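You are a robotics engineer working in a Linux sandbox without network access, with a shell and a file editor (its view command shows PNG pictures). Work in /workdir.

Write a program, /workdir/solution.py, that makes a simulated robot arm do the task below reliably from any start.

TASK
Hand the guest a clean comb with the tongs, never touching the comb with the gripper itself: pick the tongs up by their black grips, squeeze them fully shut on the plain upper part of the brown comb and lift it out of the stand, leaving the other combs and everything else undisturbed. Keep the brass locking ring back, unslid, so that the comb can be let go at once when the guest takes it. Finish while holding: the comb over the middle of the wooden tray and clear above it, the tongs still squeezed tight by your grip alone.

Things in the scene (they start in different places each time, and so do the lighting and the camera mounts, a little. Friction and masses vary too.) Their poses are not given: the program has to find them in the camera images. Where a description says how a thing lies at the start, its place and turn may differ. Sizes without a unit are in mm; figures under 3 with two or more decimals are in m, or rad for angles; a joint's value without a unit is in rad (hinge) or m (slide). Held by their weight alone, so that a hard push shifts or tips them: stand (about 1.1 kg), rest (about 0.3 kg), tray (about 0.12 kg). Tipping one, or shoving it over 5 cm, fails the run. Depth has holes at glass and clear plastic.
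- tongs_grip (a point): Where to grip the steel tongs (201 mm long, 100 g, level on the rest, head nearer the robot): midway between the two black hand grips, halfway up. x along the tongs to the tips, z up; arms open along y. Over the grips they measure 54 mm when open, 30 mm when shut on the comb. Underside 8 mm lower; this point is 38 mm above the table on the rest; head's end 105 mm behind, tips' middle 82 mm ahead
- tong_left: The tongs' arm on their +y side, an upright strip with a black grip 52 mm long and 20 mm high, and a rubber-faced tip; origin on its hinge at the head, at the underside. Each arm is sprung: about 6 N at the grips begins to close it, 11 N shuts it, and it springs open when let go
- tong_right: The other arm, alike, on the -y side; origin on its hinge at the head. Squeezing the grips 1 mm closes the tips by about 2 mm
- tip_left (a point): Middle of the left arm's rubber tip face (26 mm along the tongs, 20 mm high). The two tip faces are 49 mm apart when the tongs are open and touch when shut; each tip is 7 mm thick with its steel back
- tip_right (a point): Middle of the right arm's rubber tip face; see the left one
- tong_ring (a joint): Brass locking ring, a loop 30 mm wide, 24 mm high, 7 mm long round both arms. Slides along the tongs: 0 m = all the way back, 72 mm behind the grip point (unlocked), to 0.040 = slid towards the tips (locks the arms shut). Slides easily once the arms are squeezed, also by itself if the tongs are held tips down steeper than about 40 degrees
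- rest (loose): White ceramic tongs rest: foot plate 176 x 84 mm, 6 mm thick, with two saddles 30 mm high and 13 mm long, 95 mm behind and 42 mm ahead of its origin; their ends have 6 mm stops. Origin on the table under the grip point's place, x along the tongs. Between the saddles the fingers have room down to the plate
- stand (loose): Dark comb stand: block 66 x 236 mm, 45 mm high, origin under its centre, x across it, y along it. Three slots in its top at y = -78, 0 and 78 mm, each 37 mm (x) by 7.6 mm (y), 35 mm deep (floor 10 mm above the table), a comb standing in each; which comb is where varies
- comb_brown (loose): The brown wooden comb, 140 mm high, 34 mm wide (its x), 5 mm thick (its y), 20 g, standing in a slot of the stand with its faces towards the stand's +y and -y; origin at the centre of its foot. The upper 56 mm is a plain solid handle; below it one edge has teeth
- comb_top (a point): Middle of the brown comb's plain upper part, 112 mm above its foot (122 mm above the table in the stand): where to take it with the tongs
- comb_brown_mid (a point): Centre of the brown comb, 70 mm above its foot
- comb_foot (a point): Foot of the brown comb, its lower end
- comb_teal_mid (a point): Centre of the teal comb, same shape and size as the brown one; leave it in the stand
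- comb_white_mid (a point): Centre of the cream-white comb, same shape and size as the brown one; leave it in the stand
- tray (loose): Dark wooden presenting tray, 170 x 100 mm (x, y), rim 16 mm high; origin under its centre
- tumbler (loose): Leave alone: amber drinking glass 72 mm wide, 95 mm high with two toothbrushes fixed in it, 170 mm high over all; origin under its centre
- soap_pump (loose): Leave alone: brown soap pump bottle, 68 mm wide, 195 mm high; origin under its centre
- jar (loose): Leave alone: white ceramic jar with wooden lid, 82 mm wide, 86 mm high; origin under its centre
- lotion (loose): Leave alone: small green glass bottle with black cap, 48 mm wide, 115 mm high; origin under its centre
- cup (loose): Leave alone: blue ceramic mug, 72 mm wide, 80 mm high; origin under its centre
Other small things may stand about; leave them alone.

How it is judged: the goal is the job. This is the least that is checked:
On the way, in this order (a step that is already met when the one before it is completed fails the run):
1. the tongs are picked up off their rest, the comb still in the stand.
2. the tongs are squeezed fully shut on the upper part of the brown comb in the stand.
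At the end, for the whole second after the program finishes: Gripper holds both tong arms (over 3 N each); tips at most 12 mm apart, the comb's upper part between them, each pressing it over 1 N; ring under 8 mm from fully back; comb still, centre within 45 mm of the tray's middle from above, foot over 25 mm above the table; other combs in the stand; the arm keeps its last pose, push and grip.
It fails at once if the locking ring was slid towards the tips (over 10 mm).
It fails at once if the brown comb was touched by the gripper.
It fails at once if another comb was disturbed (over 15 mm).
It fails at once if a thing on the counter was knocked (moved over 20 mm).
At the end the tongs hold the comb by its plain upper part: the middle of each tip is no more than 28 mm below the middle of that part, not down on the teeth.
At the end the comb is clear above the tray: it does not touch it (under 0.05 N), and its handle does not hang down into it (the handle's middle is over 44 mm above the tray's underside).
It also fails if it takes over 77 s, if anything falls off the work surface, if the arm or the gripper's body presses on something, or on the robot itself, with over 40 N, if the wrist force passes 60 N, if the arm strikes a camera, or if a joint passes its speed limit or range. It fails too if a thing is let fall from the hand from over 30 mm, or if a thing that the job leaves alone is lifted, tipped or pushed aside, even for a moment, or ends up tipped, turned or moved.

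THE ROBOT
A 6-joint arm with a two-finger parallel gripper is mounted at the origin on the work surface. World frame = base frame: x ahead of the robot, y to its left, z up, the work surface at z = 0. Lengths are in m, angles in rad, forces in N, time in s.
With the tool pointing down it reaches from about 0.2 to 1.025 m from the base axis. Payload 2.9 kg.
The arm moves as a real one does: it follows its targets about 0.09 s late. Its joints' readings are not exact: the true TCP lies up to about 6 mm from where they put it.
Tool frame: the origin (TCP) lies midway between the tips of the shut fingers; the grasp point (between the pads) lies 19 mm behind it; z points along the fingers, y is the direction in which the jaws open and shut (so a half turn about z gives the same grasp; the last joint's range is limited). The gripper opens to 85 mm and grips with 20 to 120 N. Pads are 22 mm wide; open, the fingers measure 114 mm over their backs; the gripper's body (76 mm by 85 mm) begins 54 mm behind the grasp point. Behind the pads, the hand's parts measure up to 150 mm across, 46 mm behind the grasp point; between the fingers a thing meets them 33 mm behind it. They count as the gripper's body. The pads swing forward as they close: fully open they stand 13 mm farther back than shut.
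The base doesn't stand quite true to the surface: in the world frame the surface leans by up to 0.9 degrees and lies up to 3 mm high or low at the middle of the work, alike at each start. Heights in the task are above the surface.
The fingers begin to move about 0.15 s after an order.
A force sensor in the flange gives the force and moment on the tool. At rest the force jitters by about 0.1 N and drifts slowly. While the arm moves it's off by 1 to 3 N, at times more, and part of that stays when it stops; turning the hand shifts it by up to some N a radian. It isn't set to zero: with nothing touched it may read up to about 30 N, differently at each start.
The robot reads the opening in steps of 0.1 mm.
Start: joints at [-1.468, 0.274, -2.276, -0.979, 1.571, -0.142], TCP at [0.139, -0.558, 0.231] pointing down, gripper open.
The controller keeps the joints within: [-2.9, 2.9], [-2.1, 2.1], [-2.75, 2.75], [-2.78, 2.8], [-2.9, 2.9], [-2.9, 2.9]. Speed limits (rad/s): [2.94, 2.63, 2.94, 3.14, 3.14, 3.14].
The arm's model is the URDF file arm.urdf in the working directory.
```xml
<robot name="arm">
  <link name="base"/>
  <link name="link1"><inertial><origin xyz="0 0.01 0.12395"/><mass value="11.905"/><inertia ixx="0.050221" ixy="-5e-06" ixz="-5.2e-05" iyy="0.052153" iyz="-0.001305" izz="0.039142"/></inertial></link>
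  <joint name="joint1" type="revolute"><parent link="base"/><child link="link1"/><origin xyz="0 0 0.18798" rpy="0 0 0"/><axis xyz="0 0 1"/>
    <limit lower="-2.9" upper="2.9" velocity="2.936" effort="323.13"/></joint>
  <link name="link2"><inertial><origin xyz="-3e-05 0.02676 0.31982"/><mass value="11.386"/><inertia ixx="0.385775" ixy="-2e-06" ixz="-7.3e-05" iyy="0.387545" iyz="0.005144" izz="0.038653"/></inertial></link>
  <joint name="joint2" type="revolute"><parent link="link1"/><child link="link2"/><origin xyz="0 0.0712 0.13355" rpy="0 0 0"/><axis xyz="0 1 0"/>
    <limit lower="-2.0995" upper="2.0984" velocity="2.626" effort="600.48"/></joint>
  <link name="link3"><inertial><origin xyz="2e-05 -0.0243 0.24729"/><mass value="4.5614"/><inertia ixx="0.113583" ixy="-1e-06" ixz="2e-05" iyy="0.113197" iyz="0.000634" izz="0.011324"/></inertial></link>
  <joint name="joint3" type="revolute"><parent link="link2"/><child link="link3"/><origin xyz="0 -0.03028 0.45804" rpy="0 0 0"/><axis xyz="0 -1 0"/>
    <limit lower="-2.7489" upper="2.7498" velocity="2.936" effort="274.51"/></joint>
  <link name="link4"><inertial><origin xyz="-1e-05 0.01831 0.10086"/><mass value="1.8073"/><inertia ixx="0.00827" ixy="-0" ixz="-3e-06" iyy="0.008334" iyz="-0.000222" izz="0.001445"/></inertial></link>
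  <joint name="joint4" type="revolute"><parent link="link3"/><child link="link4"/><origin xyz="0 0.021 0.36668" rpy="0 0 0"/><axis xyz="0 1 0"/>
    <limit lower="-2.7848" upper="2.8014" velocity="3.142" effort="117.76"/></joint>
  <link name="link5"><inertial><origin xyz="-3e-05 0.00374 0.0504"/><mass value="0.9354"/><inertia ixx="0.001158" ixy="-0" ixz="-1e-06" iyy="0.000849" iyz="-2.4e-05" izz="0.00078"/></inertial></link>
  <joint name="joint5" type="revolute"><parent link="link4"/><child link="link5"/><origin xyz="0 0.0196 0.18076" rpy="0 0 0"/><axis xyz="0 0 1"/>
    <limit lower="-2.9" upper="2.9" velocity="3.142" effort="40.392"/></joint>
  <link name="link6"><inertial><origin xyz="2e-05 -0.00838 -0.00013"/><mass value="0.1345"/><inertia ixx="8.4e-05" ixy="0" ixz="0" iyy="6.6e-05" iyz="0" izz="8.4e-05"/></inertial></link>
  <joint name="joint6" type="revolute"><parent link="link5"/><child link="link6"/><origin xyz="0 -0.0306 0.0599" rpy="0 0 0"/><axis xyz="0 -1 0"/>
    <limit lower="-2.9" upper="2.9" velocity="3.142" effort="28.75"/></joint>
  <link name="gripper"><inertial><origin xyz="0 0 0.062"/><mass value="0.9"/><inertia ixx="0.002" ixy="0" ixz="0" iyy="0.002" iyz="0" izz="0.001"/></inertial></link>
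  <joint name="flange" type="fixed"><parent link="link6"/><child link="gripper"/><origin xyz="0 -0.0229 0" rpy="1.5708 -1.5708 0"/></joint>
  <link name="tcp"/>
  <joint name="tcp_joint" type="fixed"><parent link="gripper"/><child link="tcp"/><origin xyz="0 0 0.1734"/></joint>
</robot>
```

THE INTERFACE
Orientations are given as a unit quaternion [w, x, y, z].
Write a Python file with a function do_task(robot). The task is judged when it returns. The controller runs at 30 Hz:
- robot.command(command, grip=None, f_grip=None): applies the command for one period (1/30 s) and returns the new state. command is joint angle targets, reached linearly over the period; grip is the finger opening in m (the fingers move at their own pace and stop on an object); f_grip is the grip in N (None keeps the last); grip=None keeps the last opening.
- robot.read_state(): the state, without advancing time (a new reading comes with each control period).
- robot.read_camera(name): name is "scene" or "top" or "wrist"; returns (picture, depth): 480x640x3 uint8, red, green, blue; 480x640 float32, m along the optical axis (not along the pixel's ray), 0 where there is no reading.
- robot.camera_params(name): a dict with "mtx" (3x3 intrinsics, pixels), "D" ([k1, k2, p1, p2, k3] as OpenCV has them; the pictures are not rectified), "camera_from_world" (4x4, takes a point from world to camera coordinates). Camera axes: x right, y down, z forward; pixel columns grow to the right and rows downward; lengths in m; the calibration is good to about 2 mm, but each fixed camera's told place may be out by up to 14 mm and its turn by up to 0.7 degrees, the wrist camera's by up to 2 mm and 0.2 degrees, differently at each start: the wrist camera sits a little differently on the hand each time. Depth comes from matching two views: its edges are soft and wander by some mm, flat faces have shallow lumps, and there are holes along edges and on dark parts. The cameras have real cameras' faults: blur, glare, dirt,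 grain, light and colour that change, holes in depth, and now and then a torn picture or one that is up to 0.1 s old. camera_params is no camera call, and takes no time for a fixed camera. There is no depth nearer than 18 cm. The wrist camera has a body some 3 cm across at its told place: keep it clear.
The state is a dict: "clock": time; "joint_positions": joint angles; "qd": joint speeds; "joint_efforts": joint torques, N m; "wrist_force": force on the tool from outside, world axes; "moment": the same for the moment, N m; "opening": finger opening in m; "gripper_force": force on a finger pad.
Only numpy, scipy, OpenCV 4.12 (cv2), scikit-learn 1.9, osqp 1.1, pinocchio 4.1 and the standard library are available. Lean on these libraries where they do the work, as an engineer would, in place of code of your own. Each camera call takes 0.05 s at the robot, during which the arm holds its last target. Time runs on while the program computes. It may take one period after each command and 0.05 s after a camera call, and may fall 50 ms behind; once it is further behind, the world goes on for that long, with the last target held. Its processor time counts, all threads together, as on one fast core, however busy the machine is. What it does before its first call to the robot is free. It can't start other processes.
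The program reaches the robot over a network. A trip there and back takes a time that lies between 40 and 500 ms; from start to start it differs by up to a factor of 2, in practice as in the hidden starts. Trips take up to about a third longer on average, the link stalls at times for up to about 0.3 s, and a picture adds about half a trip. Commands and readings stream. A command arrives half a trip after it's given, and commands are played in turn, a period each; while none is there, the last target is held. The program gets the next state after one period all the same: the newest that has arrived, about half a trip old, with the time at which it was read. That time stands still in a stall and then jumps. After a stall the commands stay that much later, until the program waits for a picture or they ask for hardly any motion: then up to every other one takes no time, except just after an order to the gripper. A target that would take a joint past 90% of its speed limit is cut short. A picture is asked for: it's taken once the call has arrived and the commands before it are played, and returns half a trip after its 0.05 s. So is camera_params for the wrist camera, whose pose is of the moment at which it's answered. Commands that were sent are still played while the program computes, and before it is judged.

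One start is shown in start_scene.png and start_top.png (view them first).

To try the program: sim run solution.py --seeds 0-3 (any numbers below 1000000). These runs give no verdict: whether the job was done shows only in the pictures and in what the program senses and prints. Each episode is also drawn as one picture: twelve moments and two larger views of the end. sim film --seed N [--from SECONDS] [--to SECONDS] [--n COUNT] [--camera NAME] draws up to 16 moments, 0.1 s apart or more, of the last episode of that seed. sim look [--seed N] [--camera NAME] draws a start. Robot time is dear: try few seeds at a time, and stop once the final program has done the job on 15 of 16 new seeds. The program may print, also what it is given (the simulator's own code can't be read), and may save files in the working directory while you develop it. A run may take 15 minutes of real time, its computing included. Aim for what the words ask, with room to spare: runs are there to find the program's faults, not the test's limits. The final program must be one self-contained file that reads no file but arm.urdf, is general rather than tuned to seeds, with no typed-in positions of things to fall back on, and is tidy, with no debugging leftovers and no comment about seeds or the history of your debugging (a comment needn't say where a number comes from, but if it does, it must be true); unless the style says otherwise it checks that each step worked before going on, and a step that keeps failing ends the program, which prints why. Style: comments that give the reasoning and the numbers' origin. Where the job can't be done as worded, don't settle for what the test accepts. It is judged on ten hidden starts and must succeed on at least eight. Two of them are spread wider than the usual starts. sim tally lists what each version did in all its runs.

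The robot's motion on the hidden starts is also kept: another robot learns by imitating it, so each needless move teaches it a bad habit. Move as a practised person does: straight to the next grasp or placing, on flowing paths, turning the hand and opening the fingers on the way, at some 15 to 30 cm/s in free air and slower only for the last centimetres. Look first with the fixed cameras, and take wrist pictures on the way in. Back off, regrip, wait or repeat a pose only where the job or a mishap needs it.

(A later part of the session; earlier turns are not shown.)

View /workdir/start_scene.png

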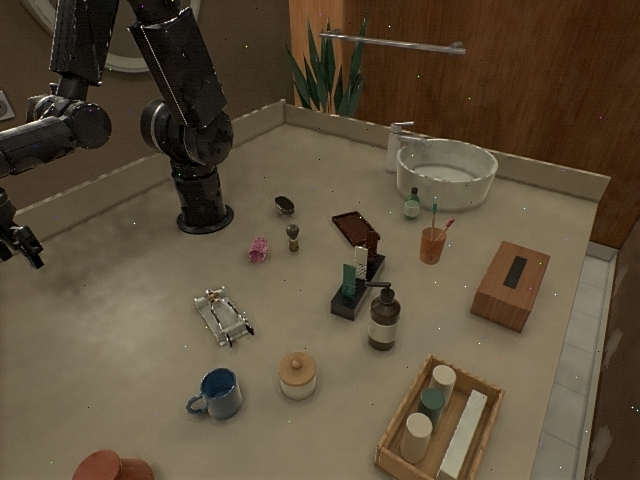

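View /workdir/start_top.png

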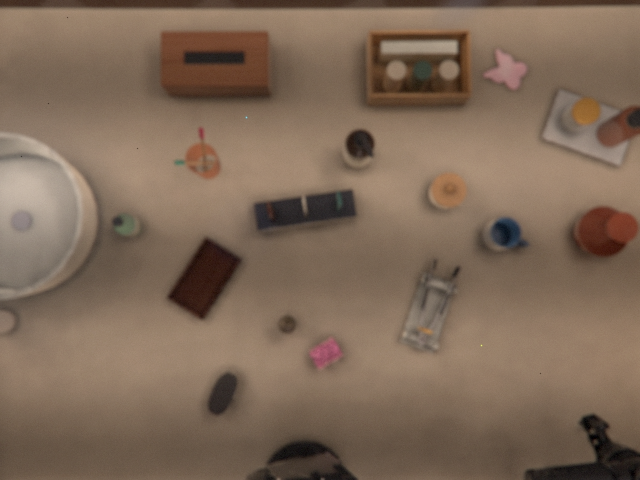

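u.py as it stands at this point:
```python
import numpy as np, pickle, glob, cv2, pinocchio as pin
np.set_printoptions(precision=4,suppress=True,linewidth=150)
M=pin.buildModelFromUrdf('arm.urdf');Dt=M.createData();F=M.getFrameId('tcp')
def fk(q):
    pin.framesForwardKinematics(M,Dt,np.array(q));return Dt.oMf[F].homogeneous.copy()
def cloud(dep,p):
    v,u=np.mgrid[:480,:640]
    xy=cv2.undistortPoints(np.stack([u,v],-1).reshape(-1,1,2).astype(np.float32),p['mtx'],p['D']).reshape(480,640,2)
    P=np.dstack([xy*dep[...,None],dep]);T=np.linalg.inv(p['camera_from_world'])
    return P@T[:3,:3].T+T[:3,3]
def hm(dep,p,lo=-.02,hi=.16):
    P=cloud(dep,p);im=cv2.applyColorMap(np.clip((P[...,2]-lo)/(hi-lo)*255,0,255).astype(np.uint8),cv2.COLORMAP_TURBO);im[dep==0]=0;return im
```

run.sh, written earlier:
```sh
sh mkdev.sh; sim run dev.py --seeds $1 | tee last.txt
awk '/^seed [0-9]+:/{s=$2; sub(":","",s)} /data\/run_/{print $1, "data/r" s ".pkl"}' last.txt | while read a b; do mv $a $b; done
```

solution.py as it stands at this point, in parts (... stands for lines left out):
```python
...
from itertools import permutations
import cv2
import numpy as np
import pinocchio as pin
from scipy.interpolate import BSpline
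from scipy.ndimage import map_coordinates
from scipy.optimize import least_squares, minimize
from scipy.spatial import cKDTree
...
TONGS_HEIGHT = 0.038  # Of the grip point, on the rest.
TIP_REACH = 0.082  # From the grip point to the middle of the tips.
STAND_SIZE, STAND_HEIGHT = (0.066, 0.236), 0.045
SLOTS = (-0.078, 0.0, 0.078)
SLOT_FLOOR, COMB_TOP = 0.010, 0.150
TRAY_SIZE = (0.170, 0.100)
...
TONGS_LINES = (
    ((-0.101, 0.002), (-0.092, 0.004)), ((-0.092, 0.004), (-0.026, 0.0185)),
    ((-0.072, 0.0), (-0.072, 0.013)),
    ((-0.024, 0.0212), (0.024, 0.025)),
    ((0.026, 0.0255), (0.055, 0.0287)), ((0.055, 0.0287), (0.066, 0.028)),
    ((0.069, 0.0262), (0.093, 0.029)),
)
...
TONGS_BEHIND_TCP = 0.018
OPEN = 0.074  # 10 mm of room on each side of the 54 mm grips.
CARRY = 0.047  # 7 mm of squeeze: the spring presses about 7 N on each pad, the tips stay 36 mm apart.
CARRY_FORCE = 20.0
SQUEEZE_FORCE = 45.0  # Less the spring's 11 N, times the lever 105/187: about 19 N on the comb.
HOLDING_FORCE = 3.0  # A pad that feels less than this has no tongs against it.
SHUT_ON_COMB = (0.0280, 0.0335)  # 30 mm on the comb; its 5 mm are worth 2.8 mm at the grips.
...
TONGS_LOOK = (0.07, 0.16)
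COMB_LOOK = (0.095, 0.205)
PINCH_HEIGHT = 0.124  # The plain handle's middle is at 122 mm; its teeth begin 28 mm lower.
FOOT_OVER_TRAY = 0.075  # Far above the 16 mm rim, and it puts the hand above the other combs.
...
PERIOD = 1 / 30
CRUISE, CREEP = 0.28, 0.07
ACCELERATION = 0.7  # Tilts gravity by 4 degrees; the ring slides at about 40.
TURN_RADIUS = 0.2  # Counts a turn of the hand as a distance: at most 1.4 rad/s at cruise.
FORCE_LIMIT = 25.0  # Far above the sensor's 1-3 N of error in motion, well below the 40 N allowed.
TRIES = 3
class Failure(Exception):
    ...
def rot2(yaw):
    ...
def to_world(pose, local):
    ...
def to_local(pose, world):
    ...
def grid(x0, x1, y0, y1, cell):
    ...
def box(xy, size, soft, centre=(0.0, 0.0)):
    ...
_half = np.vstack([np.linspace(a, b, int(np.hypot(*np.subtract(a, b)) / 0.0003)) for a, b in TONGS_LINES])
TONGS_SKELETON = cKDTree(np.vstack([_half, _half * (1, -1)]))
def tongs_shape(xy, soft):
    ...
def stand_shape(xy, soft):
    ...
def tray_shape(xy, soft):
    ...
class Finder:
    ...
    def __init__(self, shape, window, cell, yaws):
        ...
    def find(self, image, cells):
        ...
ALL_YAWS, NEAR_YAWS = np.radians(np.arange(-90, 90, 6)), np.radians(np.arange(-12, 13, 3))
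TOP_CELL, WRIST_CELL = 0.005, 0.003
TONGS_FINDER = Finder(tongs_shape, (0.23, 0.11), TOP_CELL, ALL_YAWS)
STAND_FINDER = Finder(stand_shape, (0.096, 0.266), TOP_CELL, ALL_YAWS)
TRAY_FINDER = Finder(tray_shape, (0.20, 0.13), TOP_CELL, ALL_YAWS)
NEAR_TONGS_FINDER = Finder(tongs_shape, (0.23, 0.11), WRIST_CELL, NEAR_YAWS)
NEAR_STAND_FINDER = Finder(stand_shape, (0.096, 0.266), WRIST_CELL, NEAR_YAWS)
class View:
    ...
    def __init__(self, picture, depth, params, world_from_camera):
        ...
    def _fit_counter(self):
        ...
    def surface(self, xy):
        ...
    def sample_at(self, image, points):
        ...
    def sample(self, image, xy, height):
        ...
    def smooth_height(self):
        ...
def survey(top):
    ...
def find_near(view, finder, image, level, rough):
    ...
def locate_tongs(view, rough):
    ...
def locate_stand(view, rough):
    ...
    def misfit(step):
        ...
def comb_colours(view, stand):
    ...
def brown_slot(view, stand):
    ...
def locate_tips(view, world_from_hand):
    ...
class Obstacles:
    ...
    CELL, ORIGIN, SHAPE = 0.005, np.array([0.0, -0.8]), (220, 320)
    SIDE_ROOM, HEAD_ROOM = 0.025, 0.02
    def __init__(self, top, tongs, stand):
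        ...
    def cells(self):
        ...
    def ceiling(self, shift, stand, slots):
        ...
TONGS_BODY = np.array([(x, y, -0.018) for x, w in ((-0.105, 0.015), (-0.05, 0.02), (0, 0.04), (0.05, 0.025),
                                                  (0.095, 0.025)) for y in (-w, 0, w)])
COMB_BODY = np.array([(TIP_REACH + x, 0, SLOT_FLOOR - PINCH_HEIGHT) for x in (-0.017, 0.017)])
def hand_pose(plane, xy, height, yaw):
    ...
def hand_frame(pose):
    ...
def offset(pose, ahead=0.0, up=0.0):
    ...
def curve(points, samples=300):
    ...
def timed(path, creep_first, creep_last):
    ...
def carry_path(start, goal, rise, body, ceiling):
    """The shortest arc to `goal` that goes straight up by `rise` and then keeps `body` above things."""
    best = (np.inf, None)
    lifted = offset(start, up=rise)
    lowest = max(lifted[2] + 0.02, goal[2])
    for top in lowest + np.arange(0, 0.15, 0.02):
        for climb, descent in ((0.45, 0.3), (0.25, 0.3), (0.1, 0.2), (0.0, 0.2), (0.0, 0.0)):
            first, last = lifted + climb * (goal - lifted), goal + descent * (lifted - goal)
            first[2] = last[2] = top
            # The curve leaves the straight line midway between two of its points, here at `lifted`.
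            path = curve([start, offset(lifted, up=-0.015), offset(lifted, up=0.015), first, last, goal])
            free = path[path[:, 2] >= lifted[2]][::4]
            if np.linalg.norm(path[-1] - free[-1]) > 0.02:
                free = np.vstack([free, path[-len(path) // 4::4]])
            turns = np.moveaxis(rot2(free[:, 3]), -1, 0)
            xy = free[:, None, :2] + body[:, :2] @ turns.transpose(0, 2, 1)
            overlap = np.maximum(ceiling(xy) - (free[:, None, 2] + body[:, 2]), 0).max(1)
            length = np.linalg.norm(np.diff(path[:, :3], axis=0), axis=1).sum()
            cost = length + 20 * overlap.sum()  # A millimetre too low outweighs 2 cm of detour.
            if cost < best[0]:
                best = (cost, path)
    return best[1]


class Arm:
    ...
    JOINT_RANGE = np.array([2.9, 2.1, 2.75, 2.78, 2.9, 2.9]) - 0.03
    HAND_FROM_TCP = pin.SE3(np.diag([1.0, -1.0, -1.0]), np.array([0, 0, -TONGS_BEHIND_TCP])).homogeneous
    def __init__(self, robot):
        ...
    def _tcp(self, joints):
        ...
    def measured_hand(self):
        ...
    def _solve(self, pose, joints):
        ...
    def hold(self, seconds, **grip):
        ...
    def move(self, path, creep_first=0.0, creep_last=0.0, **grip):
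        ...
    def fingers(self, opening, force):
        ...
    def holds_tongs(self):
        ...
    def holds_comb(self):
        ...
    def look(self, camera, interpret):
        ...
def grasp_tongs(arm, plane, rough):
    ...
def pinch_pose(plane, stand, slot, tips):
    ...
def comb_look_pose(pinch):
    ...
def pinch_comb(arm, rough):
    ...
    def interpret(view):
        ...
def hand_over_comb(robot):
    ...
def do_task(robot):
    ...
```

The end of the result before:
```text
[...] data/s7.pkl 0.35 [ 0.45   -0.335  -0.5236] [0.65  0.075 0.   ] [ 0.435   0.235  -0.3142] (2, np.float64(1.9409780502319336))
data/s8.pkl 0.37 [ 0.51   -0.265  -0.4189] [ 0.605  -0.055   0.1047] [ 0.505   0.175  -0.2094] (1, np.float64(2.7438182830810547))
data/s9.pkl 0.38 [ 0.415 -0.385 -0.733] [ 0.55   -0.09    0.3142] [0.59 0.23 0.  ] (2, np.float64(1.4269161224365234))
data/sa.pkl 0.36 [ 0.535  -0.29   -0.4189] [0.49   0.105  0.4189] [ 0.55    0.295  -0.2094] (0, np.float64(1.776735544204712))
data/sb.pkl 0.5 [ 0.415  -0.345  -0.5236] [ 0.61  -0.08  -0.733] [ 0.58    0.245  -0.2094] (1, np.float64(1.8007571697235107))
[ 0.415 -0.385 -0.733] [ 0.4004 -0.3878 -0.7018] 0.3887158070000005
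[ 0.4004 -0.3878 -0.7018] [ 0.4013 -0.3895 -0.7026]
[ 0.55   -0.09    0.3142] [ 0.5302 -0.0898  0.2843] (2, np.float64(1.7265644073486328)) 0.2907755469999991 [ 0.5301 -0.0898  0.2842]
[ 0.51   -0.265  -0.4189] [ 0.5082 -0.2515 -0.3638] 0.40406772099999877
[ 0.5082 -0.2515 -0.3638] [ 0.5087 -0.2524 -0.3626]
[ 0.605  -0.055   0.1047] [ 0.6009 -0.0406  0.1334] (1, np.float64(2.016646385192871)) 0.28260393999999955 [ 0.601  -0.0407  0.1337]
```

```bash
cd /workdir; python3 - <<'E'
s=open('solution.py').read()
a=s.index("            if np.linalg.norm(path[-1] - free[-1])");b=s.index("            turns =")
s=s[:a]+s[b:]
open('solution.py','w').write(s)
E
sh run.sh 8
cat > lg.py <<'E'
from u import *
import sys
d=pickle.load(open(f'data/r{sys.argv[1]}.pkl','rb'));f0=d['s0']['wrist_force'];st=int(sys.argv[2]) if len(sys.argv)>2 else 3
pi=[p[3] for p in d['pics']]
for i,(q,k,s) in enumerate(d['log']):
    if i in pi: print('PIC')
    if i%st==0 or k: print(i,'%.2f'%s['clock'],(fk(q)[:3,3]*1e3).round(1),(fk(s['joint_positions'])[:3,3]*1e3).round(1),'op %.1f gf %.1f'%(s['opening']*1e3,s['gripper_force']),(s['wrist_force']-f0).round(1),k or '')
E
python3 lg.py 8
```

```text
seed 8: ran (17.54 s, 0.88 s of it while the program computed)
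  peaks (forces smoothed over 0.04 s; joint_speed as a share of its limit): {'wrist_N': 12.42, 'joint_speed': 0.38}
  printed:
    DBG tips 0.6955628395080566 [0.0815 0.003 ] 0.03599999999999999 stand [ 0.60136933 -0.04089799  0.13262813] [-0.00168294  0.0004634   0.02790837] 1 (1, np.float64(2.536041259765625))
    Holding the brown comb over the tray.
    data/run_8313778_926.pkl
seed 8 drawn, picture: /workdir/pics/film_13_8.png
1 run
PIC
0 1.30 [ 139.4 -557.3  230.7] [ 139.3 -557.4  230.8] op 85.4 gf 0.0 [ 0.  0. -0.] {'grip': 0.074, 'f_grip': 20.0}
3 1.42 [ 140.9 -555.7  230.3] [ 139.3 -557.5  230.8] op 85.4 gf 0.0 [-0.   0.1 -0. ] 
6 1.51 [ 145.9 -550.5  228.8] [ 139.3 -557.5  230.8] op 85.4 gf 0.0 [ 0.2 -0.2  0.1] 
9 1.58 [ 155.4 -540.5  226.1] [ 139.3 -557.5  230.8] op 85.4 gf 0.0 [ 0.2  0.  -0.1] 
12 1.72 [ 169.3 -526.   222.1] [ 139.3 -557.5  230.8] op 84.9 gf 0.0 [-0.1 -0.2 -0.3] 
15 1.82 [ 186.3 -508.3  217.2] [ 141.6 -555.6  230. ] op 74.1 gf 0.0 [-1.3 -0.1  0.6] 
18 1.92 [ 203.9 -489.9  212.1] [ 148.3 -548.3  226.5] op 73.9 gf 0.0 [ 0.9 -0.3 -0.5] 
21 2.01 [ 221.5 -471.5  207. ] [ 157.5 -536.8  222.3] op 73.9 gf 0.0 [ 0.7  1.5 -0.9] 
24 2.11 [ 239.1 -453.   201.9] [ 167.3 -527.4  221.1] op 73.9 gf 0.0 [-0.3 -0.1 -0.9] 
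27 2.18 [ 256.7 -434.6  196.8] [ 179.3 -516.6  219.4] op 73.9 gf 0.0 [-0.2 -1.9  0.7] 
30 2.20 [ 274.3 -416.2  191.7] [ 182.2 -513.6  218.7] op 73.9 gf 0.0 [ 1.  -1.1  0.8] 
33 2.20 [ 291.9 -397.8  186.6] [ 182.2 -513.6  218.7] op 73.9 gf 0.0 [ 1.  -1.1  0.8] 
36 2.52 [ 309.5 -379.4  181.5] [ 233.5 -456.7  203.1] op 73.9 gf 0.0 [ 3.7  0.6 -1.2] 
39 2.58 [ 327.1 -360.9  176.4] [ 234.7 -455.2  202.6] op 73.9 gf 0.0 [ 1.8 -1.   0.4] 
42 2.71 [ 344.7 -342.5  171.3] [ 243.6 -452.5  205.6] op 73.9 gf 0.0 [ 1.  -2.3  0.4] 
45 2.80 [ 362.4 -324.1  166.2] [ 259.6 -436.7  202.9] op 73.9 gf 0.0 [ 3.2 -2.1  0.5] 
48 2.92 [ 380.  -305.7  161.1] [ 280.4 -412.6  195.6] op 73.9 gf 0.0 [ 2.5 -0.5 -0.9] 
51 2.98 [ 397.6 -287.2  156. ] [ 290.9 -401.7  192.4] op 73.9 gf 0.0 [ 2.2 -1.  -0.1] 
54 3.10 [ 414.6 -269.4  151.1] [ 313.4 -378.9  186.1] op 73.9 gf 0.0 [ 3. -3.  1.] 
57 3.23 [ 428.9 -254.5  147. ] [ 335.6 -355.8  179.6] op 73.9 gf 0.0 [ 3.8 -1.3 -0.6] 
60 3.33 [ 438.8 -244.1  144.1] [ 353.3 -337.3  174.4] op 73.9 gf 0.0 [ 4.3 -0.8  0.5] 
63 3.40 [ 444.2 -238.5  142.5] [ 366.7 -323.5  170.5] op 73.9 gf 0.0 [ 4.2 -1.4  0.5] 
66 3.50 [ 445.9 -236.7  142.1] [ 384.1 -304.6  165.1] op 73.9 gf 0.0 [ 3.9 -1.4 -0.5] 
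69 3.58 [ 446.1 -236.5  142. ] [ 397.4 -287.7  159.7] op 73.9 gf 0.0 [ 4.7 -1.   1. ] 
72 3.67 [ 446.1 -236.5  142. ] [ 411.1 -269.5  153.7] op 73.9 gf 0.0 [6.6 0.1 0.3] 
PIC
75 4.55 [ 446.1 -236.5  141.9] [ 445.8 -236.9  142.1] op 73.9 gf 0.0 [ 5.8 -0.5  0.1] 
78 4.62 [ 447.7 -236.9  140.4] [ 445.8 -236.8  142. ] op 73.9 gf 0.0 [ 5.9 -0.7  0.1] 
81 4.75 [ 453.3 -238.3  134.7] [ 445.9 -236.9  142. ] op 73.9 gf 0.0 [ 5.9 -0.6  0.1] 
84 4.82 [ 463.7 -240.7  124. ] [ 445.9 -236.9  142. ] op 73.9 gf 0.0 [ 5.8 -0.4  0.2] 
87 4.88 [ 478.2 -244.2  108.1] [ 445.9 -236.8  141.9] op 73.9 gf 0.0 [ 5.9 -0.5  0.4] 
90 5.03 [ 493.6 -247.9   89.4] [ 450.2 -237.6  139.4] op 73.9 gf 0.0 [ 5.3 -0.5  0.9] 
93 5.14 [ 504.1 -250.4   73.1] [ 458.7 -239.8  131.7] op 73.9 gf 0.0 [ 5.2 -0.7  0.8] 
96 5.23 [ 507.9 -251.3   59.8] [ 469.7 -242.5  119.9] op 73.9 gf 0.0 [ 6.1 -0.6  0.3] 
99 5.34 [ 508.  -251.3   45.7] [ 484.1 -246.   102.5] op 73.9 gf 0.0 [ 4.7 -0.4  0.2] 
102 5.44 [ 508.1 -251.4   33.4] [ 498.3 -249.4   83.6] op 73.9 gf 0.0 [ 7.2 -1.2 -0.6] 
105 5.54 [ 508.1 -251.4   25.5] [ 507.1 -251.5   66.6] op 73.9 gf 0.0 [ 6.3 -0.8 -1.2] 
108 5.63 [ 508.2 -251.4   21.4] [ 509.4 -252.1   54.7] op 73.9 gf 0.0 [ 6.6 -1.   1.4] 
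111 5.72 [ 508.2 -251.4   20.7] [ 508.6 -251.6   42.7] op 73.9 gf 0.0 [ 6.2 -0.4 -0.2] 
112 5.77 [ 508.2 -251.4   20.7] [ 508.1 -251.2   36.9] op 73.9 gf 0.0 [ 6.4 -0.4 -0.6] {'grip': 0.047, 'f_grip': 20.0}
114 5.83 [ 508.2 -251.4   20.7] [ 507.6 -250.8   28.9] op 73.9 gf 0.0 [ 6.8  0.2 -0.5] 
117 5.89 [ 508.2 -251.4   20.7] [ 507.4 -250.7   23.8] op 73.9 gf 0.0 [ 6.1 -0.2 -0.4] 
120 6.03 [ 508.2 -251.4   20.7] [ 507.7 -250.9   19.4] op 73.9 gf 0.0 [ 6.2 -1.  -0.2] 
123 6.14 [ 508.2 -251.4   20.7] [ 508.1 -251.1   19.8] op 73.9 gf 0.0 [ 6.5 -1.   0.3] 
126 6.24 [ 508.2 -251.4   20.7] [ 508.2 -250.9   19.8] op 70.5 gf 0.0 [ 6.5 -0.9 -0.1] 
129 6.34 [ 508.2 -251.4   20.7] [ 508.3 -250.9   19.8] op 56.3 gf 0.0 [ 6.7 -0.3  0.1] 
132 6.42 [ 508.2 -251.4   20.7] [ 508.7 -251.1   20.3] op 47.3 gf 7.4 [ 5.7 -0.1 11.9] 
135 6.53 [ 508.2 -251.4   20.7] [ 508.7 -251.2   20.4] op 47.2 gf 7.7 [ 5.5 -0.5 12.4] 
138 6.63 [ 508.2 -251.4   21.2] [ 508.7 -251.2   20.4] op 47.2 gf 7.7 [ 5.8 -0.6 12.4] 
141 6.74 [ 508.1 -251.4   24.9] [ 508.7 -251.2   20.4] op 47.2 gf 7.7 [ 5.8 -0.4 12.5] 
144 6.82 [ 508.1 -251.4   34.3] [ 508.7 -251.1   20.4] op 47.2 gf 7.7 [ 5.9 -0.4 12.4] 
147 6.91 [ 507.9 -251.1   48.6] [ 508.7 -251.2   20.4] op 47.2 gf 7.7 [ 5.8 -0.5 12.3] 
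150 7.03 [ 506.  -246.7   66. ] [ 508.7 -251.2   20.5] op 47.2 gf 6.7 [6.1 0.3 3.2] 
153 7.13 [ 502.9 -239.4   88.6] [ 509.  -251.4   23. ] op 47.1 gf 6.5 [ 6.3 -0.2 -1.5] 
156 7.17 [ 499.1 -230.4  114.1] [ 509.5 -251.7   25.7] op 47.1 gf 6.5 [ 6.6 -0.7 -1.4] 
159 7.27 [ 495.1 -221.1  139.8] [ 509.9 -252.    36.2] op 47.1 gf 6.5 [ 6.8 -1.1 -3.3] 
162 7.43 [ 491.1 -211.5  165.4] [ 508.  -249.5   65.8] op 47.1 gf 6.5 [ 5.7 -0.9 -2.2] 
165 7.54 [ 486.9 -201.6  190.8] [ 503.8 -241.3   89.3] op 47.1 gf 6.5 [ 7.7 -0.6 -0.4] 
168 7.63 [ 482.5 -191.2  215.9] [ 500.2 -232.8  113. ] op 47.1 gf 6.5 [ 6.4  0.4 -3. ] 
171 7.74 [ 477.7 -179.8  240.4] [ 496.3 -222.6  142.3] op 47.1 gf 6.5 [ 7.8  0.1 -0.2] 
174 7.84 [ 472.6 -167.6  262.7] [ 492.5 -212.9  168.5] op 47.1 gf 6.5 [ 5.8  0.9 -0.8] 
177 7.94 [ 467.5 -155.6  278.7] [ 488.1 -202.9  194. ] op 47.1 gf 6.5 [ 7.2 -1.9 -1.8] 
180 8.00 [ 463.  -144.8  286.4] [ 484.5 -196.1  207.9] op 47.1 gf 6.5 [ 7.7  0.3 -0.1] 
183 8.14 [ 458.4 -134.1  285.1] [ 474.9 -178.5  240.2] op 47.1 gf 6.5 [ 6.2 -0.1 -1.4] 
186 8.23 [ 453.  -121.2  275.5] [ 471.  -167.7  261.7] op 47.1 gf 6.5 [ 6.2 -0.4  0.4] 
189 8.33 [ 446.6 -106.2  258.6] [ 467.3 -156.3  280.4] op 47.1 gf 6.5 [9.1 0.3 1. ] 
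192 8.40 [440.2 -91.1 237.7] [ 465.1 -149.3  288. ] op 47.1 gf 6.5 [ 8.1  0.4 -0.7] 
195 8.50 [434.7 -78.1 217.6] [ 463.9 -140.2  293.3] op 47.1 gf 6.5 [ 8.5 -0.2  0.9] 
198 8.62 [430.8 -68.7 202.1] [ 455.9 -123.6  281.7] op 47.1 gf 6.5 [8.  0.7 1.6] 
201 8.75 [428.3 -62.9 192.2] [ 447.5 -104.4  261.9] op 47.1 gf 6.5 [8.5 2.7 0.5] 
204 8.82 [427.2 -60.4 187.9] [442.3 -94.9 247.9] op 47.1 gf 6.5 [ 9.   2.5 -3. ] 
207 8.90 [427.  -59.9 187. ] [438.6 -84.5 232.4] op 47.1 gf 6.5 [10.2  1.7 -1.1] 
210 9.02 [427.  -59.9 187. ] [432.  -71.1 209.4] op 47.1 gf 6.5 [ 9.6  1.5 -1.3] 
213 9.09 [427.  -59.9 187. ] [428.4 -65.1 197.8] op 47.1 gf 6.5 [ 8.7  1.5 -0.4] 
PIC
216 9.88 [427.6 -59.9 186. ] [427.6 -59.8 188. ] op 47.1 gf 6.5 [ 9.   1.7 -1.1] 
219 9.96 [430.6 -60.1 181. ] [427.6 -59.8 188. ] op 47.1 gf 6.5 [ 9.   1.7 -0.9] 
222 10.06 [437.2 -60.4 170.1] [427.6 -59.8 188. ] op 47.1 gf 6.5 [ 8.7  1.8 -1. ] 
225 10.18 [447.8 -60.8 153.5] [427.5 -59.9 187.4] op 47.1 gf 6.5 [ 8.5  1.5 -0.7] 
228 10.28 [460.8 -60.9 135.2] [428.9 -60.2 186.5] op 47.1 gf 6.5 [9.2 2.  0.3] 
231 10.38 [473.2 -60.3 121.7] [432.4 -60.2 181.8] op 47.1 gf 6.5 [9.1 1.6 0.1] 
234 10.47 [487.5 -58.5 113.8] [437.4 -59.6 169.7] op 47.1 gf 6.5 [ 8.6  2.  -0.6] 
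237 10.57 [502.  -56.6 109. ] [445.8 -59.4 150.8] op 47.1 gf 6.5 [ 8.2  0.9 -0.5] 
240 10.68 [511.7 -55.3 106.7] [457.3 -58.9 129.4] op 47.1 gf 6.5 [ 9.3  2.7 -0.7] 
243 10.77 [517.8 -54.5 105.6] [467.6 -57.9 114.2] op 47.1 gf 6.5 [ 9.   1.  -3.1] 
246 10.87 [520.2 -54.2 105.2] [482.5 -56.5 107.2] op 47.1 gf 6.5 [ 9.3  1.8 -2.4] 
249 10.95 [520.3 -54.1 105.2] [495.2 -55.9 106.6] op 47.1 gf 6.5 [ 8.8  1.9 -1.1] {'grip': 0.0, 'f_grip': 45.0}
252 11.02 [520.3 -54.1 105.2] [502.7 -55.2 106.6] op 47.1 gf 6.5 [ 9.6  2.2 -1.3] 
255 11.02 [520.3 -54.1 105.2] [502.7 -55.2 106.6] op 47.1 gf 6.5 [ 9.6  2.2 -1.3] 
258 11.21 [520.3 -54.1 105.2] [519.1 -54.2 106.9] op 47.1 gf 6.5 [ 9.   1.7 -0.9] 
261 11.38 [520.3 -54.1 105.2] [520.5 -54.  105.7] op 47.1 gf 6.5 [ 9.3  1.4 -1. ] 
264 11.45 [520.3 -54.1 105.2] [520.4 -54.2 105.5] op 47.1 gf 6.5 [ 8.9  1.9 -1.2] 
267 11.57 [520.3 -54.1 105.2] [520.3 -54.2 105.5] op 41.2 gf 8.2 [ 9.1  1.6 -1. ] 
270 11.68 [520.3 -54.1 105.2] [520.3 -54.2 105.5] op 30.3 gf 44.3 [ 8.9  0.4 -0.3] 
273 11.78 [520.3 -54.1 105.2] [520.3 -54.2 105.5] op 30.3 gf 44.3 [ 9.   0.3 -0.2] 
276 11.85 [520.3 -54.1 106.4] [520.3 -54.2 105.5] op 30.3 gf 44.3 [ 9.   0.4 -0.4] 
279 11.98 [520.3 -54.1 111.1] [520.3 -54.2 105.4] op 30.3 gf 44.3 [ 9.   0.4 -0.3] 
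282 12.06 [520.2 -54.1 118. ] [520.3 -54.2 105.5] op 30.3 gf 44.3 [ 9.   0.2 -0.6] 
285 12.14 [520.2 -54.  127.4] [520.2 -54.2 105.2] op 30.3 gf 44.3 [8.5 0.2 0.5] 
288 12.26 [520.1 -54.  142.7] [519.3 -53.9 104.1] op 30.3 gf 44.7 [ 8.7 -0.2  4.4] 
291 12.37 [519.9 -53.7 164.2] [517.  -53.4 103.5] op 30.3 gf 45.0 [10.5 -0.5  1.9] 
294 12.48 [518.4 -50.3 189.8] [517.1 -53.4 112.3] op 30.3 gf 44.3 [10.   1.  -1.3] 
297 12.56 [516.2 -45.5 216.2] [518.1 -53.6 121.2] op 30.3 gf 44.3 [ 9.4  1.7 -1.9] 
300 12.66 [513.9 -40.2 238.6] [517.6 -53.5 134.3] op 30.3 gf 44.4 [ 8.7  1.3 -1.9] 
303 12.74 [509.5 -30.3 255.5] [516.8 -53.3 149.4] op 30.3 gf 44.4 [ 9.5  1.3 -3. ] 
306 12.87 [502.7 -14.9 268.2] [516.  -51.3 180.9] op 30.3 gf 44.4 [10.9 -0.1 -2. ] 
309 12.98 [493.2   6.6 276.5] [514.6 -46.1 214.2] op 30.3 gf 44.4 [ 8.6  1.8 -1.9] 
312 13.07 [482.2  31.3 279.9] [513.6 -41.2 237.7] op 30.3 gf 44.4 [10.2  0.7 -0.2] 
315 13.17 [471.2  56.3 278.9] [510.7 -33.2 254.9] op 30.3 gf 44.4 [10.6  1.2 -1.3] 
318 13.27 [460.6  80.  271.5] [504.3 -18.8 267.4] op 30.3 gf 44.4 [ 9.6  1.4 -1.9] 
321 13.38 [451.1 101.4 257.5] [497.8   3.1 279.8] op 30.3 gf 44.4 [ 8.6  1.5 -0.1] 
324 13.43 [443.  119.8 238.5] [492.9  17.3 284.1] op 30.3 gf 44.4 [9.6 1.2 0.2] 
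327 13.57 [436.3 134.7 216.7] [477.   51.6 284.4] op 30.3 gf 44.4 [10.1  0.6  0.3] 
330 13.65 [431.5 145.6 196.3] [467.1  72.1 279.2] op 30.3 gf 44.4 [ 9.8  2.4 -1.5] 
333 13.78 [428.5 152.4 181.1] [456.5 100.1 269. ] op 30.3 gf 44.4 [10.   3.8  1. ] 
336 13.86 [426.9 156.  172.2] [449.8 116.3 254.6] op 30.3 gf 44.4 [9.7 2.3 1.5] 
339 13.96 [426.4 157.3 169. ] [442.6 132.3 231.9] op 30.3 gf 44.4 [ 9.4  2.6 -0.5] 
342 14.08 [426.3 157.4 168.5] [434.9 146.5 202.4] op 30.3 gf 44.4 [ 8.1  4.1 -2.1] 
345 14.18 [426.3 157.4 168.5] [431.1 152.8 185.4] op 30.3 gf 44.4 [ 9.7  3.4 -1.5] 
348 14.26 [426.3 157.4 168.5] [429.2 156.  175.4] op 30.3 gf 44.4 [10.5  2.8 -1.8] 
351 14.37 [426.3 157.4 168.5] [428.7 157.8 170.6] op 30.3 gf 44.4 [10.6  3.3 -1.7] 
354 14.47 [426.3 157.4 168.5] [428.7 158.  170.9] op 30.3 gf 44.4 [10.7  3.3 -0.9] 
357 14.57 [426.3 157.4 168.5] [428.2 157.6 170.9] op 30.3 gf 44.4 [10.2  3.1 -1.3]
```

View /workdir/pics/film_13_8.png

```bash
cd /workdir; cat > pv.py <<'E'
from u import *
import sys
R=[]
for s in sys.argv[1:]:
    d=pickle.load(open(f'data/r{s}.pkl','rb'));P=d['pics']
    n=lambda a:cv2.normalize(a[...,::-1].copy(),None,0,255,cv2.NORM_MINMAX)
    R.append(np.hstack([n(P[-4][1][0][:320,120:520]),n(P[-3][1][0][:320,120:520]),n(P[-2][1][0][100:420,60:460]),n(cv2.resize(P[-1][1][0][130:290,270:470],None,fx=2,fy=2))]))
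cv2.imwrite('m.png',np.vstack(R))
E
python3 pv.py 8
```

View /workdir/m.png

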